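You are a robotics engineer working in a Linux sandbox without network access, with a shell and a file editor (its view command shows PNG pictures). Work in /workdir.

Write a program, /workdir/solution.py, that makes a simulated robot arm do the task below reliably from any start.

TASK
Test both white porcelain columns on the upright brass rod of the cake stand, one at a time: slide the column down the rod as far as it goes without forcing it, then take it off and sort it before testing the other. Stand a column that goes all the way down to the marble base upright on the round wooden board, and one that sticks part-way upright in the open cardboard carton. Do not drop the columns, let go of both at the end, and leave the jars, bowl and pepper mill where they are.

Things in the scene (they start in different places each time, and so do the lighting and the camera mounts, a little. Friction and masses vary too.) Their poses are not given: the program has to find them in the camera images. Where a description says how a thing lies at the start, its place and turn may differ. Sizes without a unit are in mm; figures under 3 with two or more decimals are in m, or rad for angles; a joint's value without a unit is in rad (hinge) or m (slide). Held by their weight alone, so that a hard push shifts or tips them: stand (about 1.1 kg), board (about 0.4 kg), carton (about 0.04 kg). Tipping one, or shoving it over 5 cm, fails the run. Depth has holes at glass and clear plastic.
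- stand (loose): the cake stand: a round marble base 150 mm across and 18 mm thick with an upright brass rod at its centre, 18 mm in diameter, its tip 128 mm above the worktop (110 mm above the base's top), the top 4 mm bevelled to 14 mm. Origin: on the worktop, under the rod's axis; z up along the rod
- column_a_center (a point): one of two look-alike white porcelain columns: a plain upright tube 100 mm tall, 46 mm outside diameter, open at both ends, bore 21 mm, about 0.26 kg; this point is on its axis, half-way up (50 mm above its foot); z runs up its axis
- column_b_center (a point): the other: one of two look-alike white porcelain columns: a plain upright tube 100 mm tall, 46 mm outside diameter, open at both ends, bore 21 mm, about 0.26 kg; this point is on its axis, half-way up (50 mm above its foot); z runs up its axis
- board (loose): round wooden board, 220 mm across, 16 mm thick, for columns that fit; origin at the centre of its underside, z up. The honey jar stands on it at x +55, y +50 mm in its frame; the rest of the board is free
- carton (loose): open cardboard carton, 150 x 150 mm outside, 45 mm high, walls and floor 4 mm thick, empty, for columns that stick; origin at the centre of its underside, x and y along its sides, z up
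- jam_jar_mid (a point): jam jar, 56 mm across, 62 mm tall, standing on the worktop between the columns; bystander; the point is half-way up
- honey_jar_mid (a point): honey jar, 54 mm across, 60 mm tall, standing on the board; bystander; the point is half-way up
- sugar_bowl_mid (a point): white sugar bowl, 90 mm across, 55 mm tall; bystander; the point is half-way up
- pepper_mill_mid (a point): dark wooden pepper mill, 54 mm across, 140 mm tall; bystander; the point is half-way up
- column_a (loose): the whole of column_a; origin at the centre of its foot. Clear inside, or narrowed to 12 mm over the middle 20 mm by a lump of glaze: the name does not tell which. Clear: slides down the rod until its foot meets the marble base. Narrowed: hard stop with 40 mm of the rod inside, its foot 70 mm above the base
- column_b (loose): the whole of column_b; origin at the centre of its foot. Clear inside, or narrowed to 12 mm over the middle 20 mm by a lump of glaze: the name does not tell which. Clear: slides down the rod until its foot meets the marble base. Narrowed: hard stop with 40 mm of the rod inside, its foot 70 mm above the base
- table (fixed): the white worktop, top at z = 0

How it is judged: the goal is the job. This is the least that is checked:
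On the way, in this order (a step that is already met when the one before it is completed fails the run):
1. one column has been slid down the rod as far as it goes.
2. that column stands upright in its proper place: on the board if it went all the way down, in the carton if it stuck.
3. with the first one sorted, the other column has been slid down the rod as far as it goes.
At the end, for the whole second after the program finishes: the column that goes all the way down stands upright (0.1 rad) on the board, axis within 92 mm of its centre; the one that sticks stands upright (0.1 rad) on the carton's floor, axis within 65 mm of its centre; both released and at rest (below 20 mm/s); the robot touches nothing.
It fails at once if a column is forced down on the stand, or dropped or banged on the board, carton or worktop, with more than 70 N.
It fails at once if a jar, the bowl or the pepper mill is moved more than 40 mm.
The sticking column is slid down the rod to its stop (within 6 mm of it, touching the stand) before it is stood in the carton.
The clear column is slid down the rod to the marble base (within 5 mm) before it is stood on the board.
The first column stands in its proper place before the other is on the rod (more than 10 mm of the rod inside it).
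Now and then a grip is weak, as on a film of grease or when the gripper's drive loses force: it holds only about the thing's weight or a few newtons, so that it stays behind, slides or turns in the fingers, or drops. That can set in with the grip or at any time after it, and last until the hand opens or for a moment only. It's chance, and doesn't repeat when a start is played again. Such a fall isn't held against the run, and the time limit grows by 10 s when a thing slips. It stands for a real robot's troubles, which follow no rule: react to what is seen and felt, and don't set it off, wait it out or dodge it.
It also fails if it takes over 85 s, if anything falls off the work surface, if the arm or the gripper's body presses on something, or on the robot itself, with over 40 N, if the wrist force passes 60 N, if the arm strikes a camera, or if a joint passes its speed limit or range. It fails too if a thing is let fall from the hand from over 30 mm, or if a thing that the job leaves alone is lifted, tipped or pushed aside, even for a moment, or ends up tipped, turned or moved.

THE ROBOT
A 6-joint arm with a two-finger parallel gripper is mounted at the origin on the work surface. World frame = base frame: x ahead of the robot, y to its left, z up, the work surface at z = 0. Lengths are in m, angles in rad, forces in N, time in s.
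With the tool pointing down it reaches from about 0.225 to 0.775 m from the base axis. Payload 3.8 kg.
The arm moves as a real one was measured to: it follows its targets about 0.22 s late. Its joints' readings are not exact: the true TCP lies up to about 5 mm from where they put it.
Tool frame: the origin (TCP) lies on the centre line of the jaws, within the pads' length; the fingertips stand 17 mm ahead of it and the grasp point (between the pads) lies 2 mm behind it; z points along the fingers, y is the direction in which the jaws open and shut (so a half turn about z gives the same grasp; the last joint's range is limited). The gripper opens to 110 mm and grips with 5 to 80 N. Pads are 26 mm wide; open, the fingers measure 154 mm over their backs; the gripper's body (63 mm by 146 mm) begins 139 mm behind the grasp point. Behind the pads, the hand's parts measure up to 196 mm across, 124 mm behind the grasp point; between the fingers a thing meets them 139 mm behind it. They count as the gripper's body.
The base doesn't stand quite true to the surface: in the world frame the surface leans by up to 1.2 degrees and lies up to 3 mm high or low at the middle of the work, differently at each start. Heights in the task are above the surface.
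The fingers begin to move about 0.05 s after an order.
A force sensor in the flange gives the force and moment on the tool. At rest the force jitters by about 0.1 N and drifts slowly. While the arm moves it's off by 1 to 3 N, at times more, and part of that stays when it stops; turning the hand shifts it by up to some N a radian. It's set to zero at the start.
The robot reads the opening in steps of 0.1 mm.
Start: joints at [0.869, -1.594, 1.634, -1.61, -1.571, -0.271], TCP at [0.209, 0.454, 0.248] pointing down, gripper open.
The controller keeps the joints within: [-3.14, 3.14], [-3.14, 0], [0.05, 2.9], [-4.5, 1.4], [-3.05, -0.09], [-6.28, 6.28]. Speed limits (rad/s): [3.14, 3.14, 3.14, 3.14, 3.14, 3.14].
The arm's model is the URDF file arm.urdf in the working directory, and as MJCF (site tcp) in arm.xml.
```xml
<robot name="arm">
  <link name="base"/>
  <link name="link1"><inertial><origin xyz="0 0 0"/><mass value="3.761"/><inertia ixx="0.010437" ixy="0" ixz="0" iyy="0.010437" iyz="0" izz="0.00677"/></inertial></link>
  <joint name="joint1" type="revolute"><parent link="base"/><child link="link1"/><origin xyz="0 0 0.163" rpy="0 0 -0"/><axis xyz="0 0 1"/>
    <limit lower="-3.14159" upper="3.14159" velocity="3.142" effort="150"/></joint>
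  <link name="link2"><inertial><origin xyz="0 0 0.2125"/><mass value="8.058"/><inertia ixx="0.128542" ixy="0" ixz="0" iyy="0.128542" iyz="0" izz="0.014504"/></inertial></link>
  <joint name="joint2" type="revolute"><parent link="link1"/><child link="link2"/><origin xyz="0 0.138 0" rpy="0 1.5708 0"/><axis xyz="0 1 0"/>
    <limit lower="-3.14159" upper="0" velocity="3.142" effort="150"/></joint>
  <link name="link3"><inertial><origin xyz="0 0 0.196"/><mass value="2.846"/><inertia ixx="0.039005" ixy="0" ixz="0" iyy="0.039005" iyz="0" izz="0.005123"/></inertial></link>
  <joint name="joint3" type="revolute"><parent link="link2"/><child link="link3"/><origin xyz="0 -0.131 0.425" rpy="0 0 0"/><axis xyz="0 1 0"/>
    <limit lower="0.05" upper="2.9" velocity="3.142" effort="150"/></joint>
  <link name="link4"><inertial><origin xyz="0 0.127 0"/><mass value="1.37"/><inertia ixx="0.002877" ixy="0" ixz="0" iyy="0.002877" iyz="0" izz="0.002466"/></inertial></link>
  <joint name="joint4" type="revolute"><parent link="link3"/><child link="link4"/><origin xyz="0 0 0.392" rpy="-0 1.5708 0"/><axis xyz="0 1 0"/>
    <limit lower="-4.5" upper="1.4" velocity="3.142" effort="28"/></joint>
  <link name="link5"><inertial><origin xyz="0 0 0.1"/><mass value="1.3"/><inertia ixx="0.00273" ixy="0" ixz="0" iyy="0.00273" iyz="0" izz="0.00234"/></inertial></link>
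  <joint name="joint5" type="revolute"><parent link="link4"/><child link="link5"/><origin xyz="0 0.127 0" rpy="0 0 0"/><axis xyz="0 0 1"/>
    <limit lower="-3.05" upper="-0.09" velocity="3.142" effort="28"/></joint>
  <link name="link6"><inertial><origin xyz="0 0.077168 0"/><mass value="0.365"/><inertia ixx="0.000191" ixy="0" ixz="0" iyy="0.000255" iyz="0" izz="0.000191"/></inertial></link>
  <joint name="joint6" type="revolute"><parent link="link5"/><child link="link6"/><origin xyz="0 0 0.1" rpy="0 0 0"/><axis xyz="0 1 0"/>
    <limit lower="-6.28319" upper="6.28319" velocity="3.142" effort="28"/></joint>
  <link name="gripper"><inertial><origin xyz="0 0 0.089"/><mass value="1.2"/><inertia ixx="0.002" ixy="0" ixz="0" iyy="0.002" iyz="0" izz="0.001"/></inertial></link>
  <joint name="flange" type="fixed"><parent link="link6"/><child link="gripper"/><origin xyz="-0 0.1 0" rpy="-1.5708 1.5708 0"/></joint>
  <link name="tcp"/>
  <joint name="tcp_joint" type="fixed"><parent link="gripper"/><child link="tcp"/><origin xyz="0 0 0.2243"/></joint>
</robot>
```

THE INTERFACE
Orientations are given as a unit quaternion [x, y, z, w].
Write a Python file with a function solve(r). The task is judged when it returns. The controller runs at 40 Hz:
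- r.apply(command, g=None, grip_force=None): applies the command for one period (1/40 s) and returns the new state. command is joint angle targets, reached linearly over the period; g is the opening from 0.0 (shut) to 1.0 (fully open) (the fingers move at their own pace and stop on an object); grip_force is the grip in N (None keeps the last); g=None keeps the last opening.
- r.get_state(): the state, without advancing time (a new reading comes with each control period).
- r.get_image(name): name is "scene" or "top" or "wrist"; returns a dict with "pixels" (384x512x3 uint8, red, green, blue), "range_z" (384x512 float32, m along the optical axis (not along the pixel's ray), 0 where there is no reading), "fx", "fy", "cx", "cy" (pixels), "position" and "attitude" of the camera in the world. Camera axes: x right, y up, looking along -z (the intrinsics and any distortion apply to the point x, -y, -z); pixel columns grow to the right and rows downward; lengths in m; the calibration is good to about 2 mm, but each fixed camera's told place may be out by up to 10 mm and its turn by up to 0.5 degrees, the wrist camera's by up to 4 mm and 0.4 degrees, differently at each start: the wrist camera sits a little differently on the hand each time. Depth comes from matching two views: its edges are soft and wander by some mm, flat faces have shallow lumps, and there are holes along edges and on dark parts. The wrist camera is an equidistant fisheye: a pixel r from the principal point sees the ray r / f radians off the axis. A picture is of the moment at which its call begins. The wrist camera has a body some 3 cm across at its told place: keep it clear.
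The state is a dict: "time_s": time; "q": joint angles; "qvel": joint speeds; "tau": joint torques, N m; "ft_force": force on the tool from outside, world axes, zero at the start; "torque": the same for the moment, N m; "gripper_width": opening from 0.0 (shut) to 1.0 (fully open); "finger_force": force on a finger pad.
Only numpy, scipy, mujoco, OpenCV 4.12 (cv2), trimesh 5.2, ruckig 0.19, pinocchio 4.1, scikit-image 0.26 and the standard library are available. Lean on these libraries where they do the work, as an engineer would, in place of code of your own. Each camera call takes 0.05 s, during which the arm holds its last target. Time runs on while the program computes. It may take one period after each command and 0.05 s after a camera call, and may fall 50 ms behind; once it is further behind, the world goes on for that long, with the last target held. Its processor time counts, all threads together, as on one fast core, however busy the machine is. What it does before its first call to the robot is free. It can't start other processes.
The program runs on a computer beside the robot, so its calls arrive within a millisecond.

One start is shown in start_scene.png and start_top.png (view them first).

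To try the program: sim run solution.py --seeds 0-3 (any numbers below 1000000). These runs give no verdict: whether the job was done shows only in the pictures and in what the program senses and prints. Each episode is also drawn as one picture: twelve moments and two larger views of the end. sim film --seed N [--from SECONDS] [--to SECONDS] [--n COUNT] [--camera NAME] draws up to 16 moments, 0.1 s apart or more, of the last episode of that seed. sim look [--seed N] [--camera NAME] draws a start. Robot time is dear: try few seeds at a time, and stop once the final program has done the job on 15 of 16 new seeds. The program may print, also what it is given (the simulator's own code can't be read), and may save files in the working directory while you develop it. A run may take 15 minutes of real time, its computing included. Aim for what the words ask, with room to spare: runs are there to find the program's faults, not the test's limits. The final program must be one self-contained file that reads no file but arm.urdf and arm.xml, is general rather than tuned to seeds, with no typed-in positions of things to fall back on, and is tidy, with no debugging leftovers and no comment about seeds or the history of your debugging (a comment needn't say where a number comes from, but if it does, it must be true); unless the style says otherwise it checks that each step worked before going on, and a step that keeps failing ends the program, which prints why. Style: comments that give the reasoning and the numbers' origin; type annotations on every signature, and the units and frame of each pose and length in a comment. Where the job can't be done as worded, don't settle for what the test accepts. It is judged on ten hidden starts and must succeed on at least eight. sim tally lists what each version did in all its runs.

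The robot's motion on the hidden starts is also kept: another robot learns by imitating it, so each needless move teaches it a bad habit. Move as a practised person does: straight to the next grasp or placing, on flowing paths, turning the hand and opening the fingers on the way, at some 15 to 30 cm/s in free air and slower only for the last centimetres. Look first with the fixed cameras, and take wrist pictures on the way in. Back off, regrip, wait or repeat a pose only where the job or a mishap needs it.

View /workdir/start_scene.png

View /workdir/start_top.png

```bash
cd /workdir; ls -la; cat arm.xml; sim --help; sim run --help; sim look --help; nproc
```

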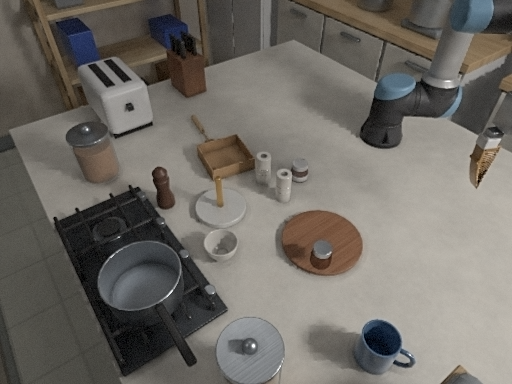

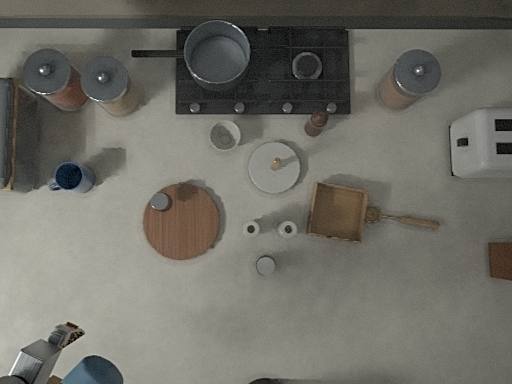

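```text
total 564
drwxr-xr-x  3 agent agent   4096 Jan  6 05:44 .
drwxr-xr-x 23 root  root    4096 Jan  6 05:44 ..
-rw-r--r--  1 agent agent   2853 Jan  1  1970 arm.urdf
-rw-r--r--  1 agent agent   1907 Jan  1  1970 arm.xml
drwxr-xr-x  2 agent agent   4096 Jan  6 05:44 pics
-rw-r--r--  1 agent agent 282945 Jan  1  1970 start_scene.png
-rw-r--r--  1 agent agent 270193 Jan  1  1970 start_top.png
<mujoco model="arm">
  <compiler angle="radian" eulerseq="XYZ"/>
  <worldbody>
    <body name="link1" pos="0 0 0.163" euler="0 0 -0">
      <joint name="joint1" axis="0 0 1" range="-3.14159 3.14159" armature="2.93"/>
      <inertial pos="0 0 0" mass="3.761" fullinertia="0.010437 0.010437 0.00677 0 0 0"/>
      <body name="link2" pos="0 0.138 0" euler="0 1.5708 0">
        <joint name="joint2" axis="0 1 0" range="-3.14159 0" armature="2.94"/>
        <inertial pos="0 0 0.2125" mass="8.058" fullinertia="0.128542 0.128542 0.014504 0 0 0"/>
        <body name="link3" pos="0 -0.131 0.425" euler="0 0 0">
          <joint name="joint3" axis="0 1 0" range="0.05 2.9" armature="2.6"/>
          <inertial pos="0 0 0.196" mass="2.846" fullinertia="0.039005 0.039005 0.005123 0 0 0"/>
          <body name="link4" pos="0 0 0.392" euler="-0 1.5708 0">
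            <joint name="joint4" axis="0 1 0" range="-4.5 1.4" armature="0.307"/>
            <inertial pos="0 0.127 0" mass="1.37" fullinertia="0.002877 0.002877 0.002466 0 0 0"/>
            <body name="link5" pos="0 0.127 0" euler="0 0 0">
              <joint name="joint5" axis="0 0 1" range="-3.05 -0.09" armature="0.302"/>
              <inertial pos="0 0 0.1" mass="1.3" fullinertia="0.00273 0.00273 0.00234 0 0 0"/>
              <body name="link6" pos="0 0 0.1" euler="0 0 0">
                <joint name="joint6" axis="0 1 0" range="-6.28319 6.28319" armature="0.292"/>
                <inertial pos="0 0.077168 0" mass="0.365" fullinertia="0.000191 0.000255 0.000191 0 0 0"/>
                <body name="gripper" pos="-0 0.1 0" euler="-1.5708 1.5708 0">
                  <inertial pos="0 0 0.089" mass="1.2" diaginertia="0.002 0.002 0.001"/>
                  <site name="tcp" pos="0 0 0.2243"/>
                </body>
              </body>
            </body>
          </body>
        </body>
      </body>
    </body>
  </worldbody>
</mujoco>usage: sim [-h] {run,look,film,tally} ...

positional arguments:
  {run,look,film,tally}

options:
  -h, --help            show this help message and exit
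usage: sim run [-h] [--seeds SEEDS] [--film] program

positional arguments:
  program

options:
  -h, --help     show this help message and exit
  --seeds SEEDS
  --film
usage: sim look [-h] [--seed SEED] [--camera CAMERA]

options:
  -h, --help       show this help message and exit
  --seed SEED
  --camera CAMERA
4
```

```bash
cd /workdir; mkdir -p dev data; cat > dev/cap.py <<'E'
import numpy as np, pickle, time
def solve(r):
    s=r.get_state()
    d={n:r.get_image(n) for n in ("top","scene","wrist")}
    d['top2']=r.get_image('top')
    d['s']=s
    print(s)
    for n in ("top","scene","wrist"):
        print(n,{k:v for k,v in d[n].items() if k not in('pixels','range_z')})
    pickle.dump(d,open('/workdir/data/cap_%d.pkl'%int(abs(d['top']['position'][0])*1e6),'wb'))
E
time sim run dev/cap.py --seeds 0-7; ls data pics; sim tally
```

```text
seed 0: ran (1.5 s)
  peaks (forces smoothed over 0.04 s; joint_speed as a share of its limit): {'wrist_N': 0.02, 'joint_speed': 0.0}
  printed:
    {'time_s': 0.0, 'q': array([ 0.86868 , -1.594308,  1.633824, -1.610292, -1.5708  , -0.271332]), 'qvel': array([ 0.00176611, -0.0011477 , -0.00460326, -0.00060194, -0.00409488,
            0.00016397]), 'tau': array([-4.29738159e-02, -2.39067662e+01, -2.45408507e+01, -2.80331894e+00,
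           -1.64143365e-02,  2.51376508e-03]), 'ft_force': array([0., 0., 0.]), 'torque': array([-3.11766288e-05, -4.38665128e-04,  2.65353098e-04]), 'finger_force': 0.0, 'gripper_width': 0.9999457013574662}
    top {'fx': 420.3097742883336, 'fy': 420.3097742883336, 'cx': 248.8894520971974, 'cy': 191.65976253634835, 'position': array([0.47523981, 0.01825356, 1.20910475]), 'attitude': array([-0.04091025,  0.03466144,  0.7098532 , -0.70230575])}
    scene {'fx': 379.7588028872147, 'fy': 379.7588028872147, 'cx': 254.2678010364075, 'cy': 193.24021992314937, 'position': array([1.01691604, 0.63725115, 0.85469714]), 'attitude': array([0.11979449, 0.34747373, 0.8868392 , 0.28004914])}
    wrist {'fx': 297.3186396354542, 'fy': 297.3186396354542, 'cx': 258.7557288418366, 'cy': 188.86291844280115, 'position': array([0.24900948, 0.52551921, 0.45263479]), 'attitude': array([-0.1204048 ,  0.0265521 , -0.21201386,  0.96945747])}
seed 1: ran (1.5 s)
  peaks (forces smoothed over 0.04 s; joint_speed as a share of its limit): {'wrist_N': 0.05, 'joint_speed': 0.0}
  printed:
    {'time_s': 0.0, 'q': array([ 0.868704, -1.594296,  1.6338  , -1.610316, -1.5708  , -0.271296]), 'qvel': array([-5.51228146e-04,  7.54541433e-04, -3.23382200e-03,  9.67037327e-05,
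            3.73805447e-03,  2.75728953e-03]), 'tau': array([-4.79482911e-01, -2.30654031e+01, -2.46051630e+01, -2.85391314e+00,
           -2.15902029e-02,  5.86646622e-03]), 'ft_force': array([0., 0., 0.]), 'torque': array([0.00508438, 0.00338939, 0.00191585]), 'finger_force': 0.0, 'gripper_width': 0.9999457013574662}
    top {'fx': 420.3097742883336, 'fy': 420.3097742883336, 'cx': 248.8894520971974, 'cy': 191.65976253634835, 'position': array([0.47267013, 0.04513999, 1.22637882]), 'attitude': array([-0.03665179,  0.03436445,  0.71331843, -0.69903687])}
    scene {'fx': 379.7588028872147, 'fy': 379.7588028872147, 'cx': 254.2678010364075, 'cy': 193.24021992314937, 'position': array([1.03436206, 0.62735762, 0.795192  ]), 'attitude': array([0.12796923, 0.3560637 , 0.87919889, 0.28957181])}
    wrist {'fx': 297.3186396354542, 'fy': 297.3186396354542, 'cx': 258.7557288418366, 'cy': 188.86291844280115, 'position': array([0.24901027, 0.52551877, 0.45263379]), 'attitude': array([-0.12040477,  0.02655209, -0.21201384,  0.96945748])}
seed 2: ran (1.5 s)
  peaks (forces smoothed over 0.04 s; joint_speed as a share of its limit): {'wrist_N': 0.03, 'joint_speed': 0.0}
  printed:
    {'time_s': 0.0, 'q': array([ 0.868728, -1.594296,  1.633812, -1.610292, -1.570812, -0.271272]), 'qvel': array([-0.00129346, -0.0016775 ,  0.00218413,  0.00147996,  0.00183474,
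           -0.00278558]), 'tau': array([ 6.23320800e-02, -2.41165915e+01, -2.45235528e+01, -2.79133539e+00,
           -1.27243502e-02, -4.55501087e-03]), 'ft_force': array([0., 0., 0.]), 'torque': array([-7.80509750e-05,  7.38649081e-04,  5.57010436e-04]), 'finger_force': 0.0, 'gripper_width': 0.9999457013574662}
    top {'fx': 420.3097742883336, 'fy': 420.3097742883336, 'cx': 248.8894520971974, 'cy': 191.65976253634835, 'position': array([0.4629648 , 0.04171917, 1.23333546]), 'attitude': array([ 0.03774954, -0.04536453, -0.70073306,  0.71097834])}
    scene {'fx': 379.7588028872147, 'fy': 379.7588028872147, 'cx': 254.2678010364075, 'cy': 193.24021992314937, 'position': array([1.03170661, 0.6445632 , 0.83671101]), 'attitude': array([0.11108572, 0.35554306, 0.88147315, 0.29026569])}
    wrist {'fx': 297.3186396354542, 'fy': 297.3186396354542, 'cx': 258.7557288418366, 'cy': 188.86291844280115, 'position': array([0.24901105, 0.52552044, 0.45263193]), 'attitude': array([-0.1204049 ,  0.02655212, -0.21201388,  0.96945746])}
seed 3: ran (1.5 s)
  peaks (forces smoothed over 0.04 s; joint_speed as a share of its limit): {'wrist_N': 0.03, 'joint_speed': 0.0}
  printed:
    {'time_s': 0.0, 'q': array([ 0.868704, -1.594296,  1.6338  , -1.610304, -1.570776, -0.271296]), 'qvel': array([-0.00215336,  0.00189991,  0.00053446,  0.00161388, -0.00082401,
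           -0.00188696]), 'tau': array([ 5.46165647e-01, -2.43062705e+01, -2.45085958e+01, -2.77289109e+00,
            3.69483070e-02, -8.92295809e-04]), 'ft_force': array([0., 0., 0.]), 'torque': array([-0.00400265,  0.00062692,  0.00305132]), 'finger_force': 0.0, 'gripper_width': 0.9999457013574662}
    top {'fx': 420.3097742883336, 'fy': 420.3097742883336, 'cx': 248.8894520971974, 'cy': 191.65976253634835, 'position': array([0.45541591, 0.03519746, 1.22953514]), 'attitude': array([ 0.0404471 , -0.03166804, -0.69796843,  0.71428372])}
    scene {'fx': 379.7588028872147, 'fy': 379.7588028872147, 'cx': 254.2678010364075, 'cy': 193.24021992314937, 'position': array([1.01861525, 0.63677248, 0.83865748]), 'attitude': array([0.1054359 , 0.35313889, 0.88266317, 0.29168805])}
    wrist {'fx': 297.3186396354542, 'fy': 297.3186396354542, 'cx': 258.7557288418366, 'cy': 188.86291844280115, 'position': array([0.24900981, 0.52551945, 0.45263426]), 'attitude': array([-0.12040488,  0.02655208, -0.21201386,  0.96945746])}
seed 4: ran (1.5 s)
  peaks (forces smoothed over 0.04 s; joint_speed as a share of its limit): {'wrist_N': 0.03, 'joint_speed': 0.0}
  printed:
    {'time_s': 0.0, 'q': array([ 0.868704, -1.594296,  1.633812, -1.61028 , -1.570788, -0.271296]), 'qvel': array([-0.0001193 ,  0.001087  , -0.00160722, -0.00181151, -0.00132406,
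            0.00067688]), 'tau': array([-3.37054980e-01, -2.31298308e+01, -2.46072597e+01, -2.84941759e+00,
           -1.98166603e-02, -3.45725241e-03]), 'ft_force': array([0., 0., 0.]), 'torque': array([ 0.00071004, -0.00132801,  0.00621443]), 'finger_force': 0.0, 'gripper_width': 0.9999457013574662}
    top {'fx': 420.3097742883336, 'fy': 420.3097742883336, 'cx': 248.8894520971974, 'cy': 191.65976253634835, 'position': array([0.46868446, 0.03444807, 1.23057748]), 'attitude': array([ 0.04242318, -0.03387652, -0.70304031,  0.70907474])}
    scene {'fx': 379.7588028872147, 'fy': 379.7588028872147, 'cx': 254.2678010364075, 'cy': 193.24021992314937, 'position': array([1.0420632 , 0.66837161, 0.82738862]), 'attitude': array([0.12644969, 0.36723466, 0.8728203 , 0.29552311])}
    wrist {'fx': 297.3186396354542, 'fy': 297.3186396354542, 'cx': 258.7557288418366, 'cy': 188.86291844280115, 'position': array([0.24901039, 0.52551809, 0.45263376]), 'attitude': array([-0.12040474,  0.02655209, -0.2120138 ,  0.96945749])}
seed 5: ran (1.5 s)
  peaks (forces smoothed over 0.04 s; joint_speed as a share of its limit): {'wrist_N': 0.03, 'joint_speed': 0.0}
  printed:
    {'time_s': 0.0, 'q': array([ 0.868716, -1.594308,  1.6338  , -1.610328, -1.570788, -0.27132 ]), 'qvel': array([ 0.00100553,  0.00405314, -0.00190752, -0.00369218,  0.00105559,
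           -0.00029465]), 'tau': array([-5.82974179e-02, -2.41336412e+01, -2.45294996e+01, -2.78589467e+00,
           -3.34942965e-02,  2.98692634e-03]), 'ft_force': array([0., 0., 0.]), 'torque': array([-0.00598071, -0.00210348, -0.00051024]), 'finger_force': 0.0, 'gripper_width': 0.9999457013574662}
    top {'fx': 420.3097742883336, 'fy': 420.3097742883336, 'cx': 248.8894520971974, 'cy': 191.65976253634835, 'position': array([0.46484692, 0.03346126, 1.21417596]), 'attitude': array([-0.03606878,  0.03681453,  0.71278872, -0.69948265])}
    scene {'fx': 379.7588028872147, 'fy': 379.7588028872147, 'cx': 254.2678010364075, 'cy': 193.24021992314937, 'position': array([1.02516114, 0.62271634, 0.83878732]), 'attitude': array([0.11972099, 0.35148474, 0.89025476, 0.26376471])}
    wrist {'fx': 297.3186396354542, 'fy': 297.3186396354542, 'cx': 258.7557288418366, 'cy': 188.86291844280115, 'position': array([0.24901045, 0.5255208 , 0.45263274]), 'attitude': array([-0.12040481,  0.02655209, -0.21201387,  0.96945747])}
seed 6: ran (1.5 s)
  peaks (forces smoothed over 0.04 s; joint_speed as a share of its limit): {'wrist_N': 0.02, 'joint_speed': 0.0}
  printed:
    {'time_s': 0.0, 'q': array([ 0.86868 , -1.594308,  1.6338  , -1.610304, -1.570824, -0.271284]), 'qvel': array([-0.00227254,  0.0030865 ,  0.00013596, -0.00191858, -0.00139349,
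            0.00135849]), 'tau': array([-4.27718254e-01, -2.32915547e+01, -2.45922070e+01, -2.83358227e+00,
           -2.47458628e-02,  2.81515518e-03]), 'ft_force': array([0., 0., 0.]), 'torque': array([ 0.00073973, -0.00400239,  0.00275979]), 'finger_force': 0.0, 'gripper_width': 0.9999457013574662}
    top {'fx': 420.3097742883336, 'fy': 420.3097742883336, 'cx': 248.8894520971974, 'cy': 191.65976253634835, 'position': array([0.50721823, 0.02508288, 1.22382162]), 'attitude': array([ 0.02751722, -0.02800816, -0.70146933,  0.71161726])}
    scene {'fx': 379.7588028872147, 'fy': 379.7588028872147, 'cx': 254.2678010364075, 'cy': 193.24021992314937, 'position': array([1.03114971, 0.64138666, 0.83570979]), 'attitude': array([0.12090244, 0.35252419, 0.88341818, 0.28404509])}
    wrist {'fx': 297.3186396354542, 'fy': 297.3186396354542, 'cx': 258.7557288418366, 'cy': 188.86291844280115, 'position': array([0.24901012, 0.52551879, 0.45263401]), 'attitude': array([-0.12040486,  0.02655212, -0.21201392,  0.96945745])}
seed 7: ran (1.5 s)
  peaks (forces smoothed over 0.04 s; joint_speed as a share of its limit): {'wrist_N': 0.03, 'joint_speed': 0.0}
  printed:
    {'time_s': 0.0, 'q': array([ 0.868692, -1.594296,  1.6338  , -1.610328, -1.570788, -0.27132 ]), 'qvel': array([-0.00143464,  0.00025711, -0.00020713,  0.00043728,  0.00311649,
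           -0.00200639]), 'tau': array([ 2.23139352e-01, -2.43513155e+01, -2.45081305e+01, -2.76189316e+00,
           -9.76534627e-03, -8.70056128e-03]), 'ft_force': array([0., 0., 0.]), 'torque': array([ 0.00471651, -0.00164398, -0.00435477]), 'finger_force': 0.0, 'gripper_width': 0.9999457013574662}
    top {'fx': 420.3097742883336, 'fy': 420.3097742883336, 'cx': 248.8894520971974, 'cy': 191.65976253634835, 'position': array([0.43682671, 0.01261224, 1.20926611]), 'attitude': array([ 0.05811864, -0.03613292, -0.69484342,  0.71589752])}
    scene {'fx': 379.7588028872147, 'fy': 379.7588028872147, 'cx': 254.2678010364075, 'cy': 193.24021992314937, 'position': array([1.00217763, 0.61966561, 0.81876211]), 'attitude': array([0.10961909, 0.35539308, 0.8820443 , 0.28927024])}
    wrist {'fx': 297.3186396354542, 'fy': 297.3186396354542, 'cx': 258.7557288418366, 'cy': 188.86291844280115, 'position': array([0.24901087, 0.52551724, 0.45263342]), 'attitude': array([-0.12040479,  0.02655207, -0.2120139 ,  0.96945747])}
8 run
data:
cap_436826.pkl
cap_455415.pkl
cap_462964.pkl
cap_464846.pkl
cap_468684.pkl
cap_472670.pkl
cap_475239.pkl
cap_507218.pkl

pics:
version 1, dev/cap.py: 8 runs, on seeds 0-7; peak wrist force 0 N, highest fall 0 mm, largest shift of a thing to be left alone 0 mm
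The program as it stands hasn't run.

real	0m8.719s
user	0m0.027s
sys	0m0.005s
```

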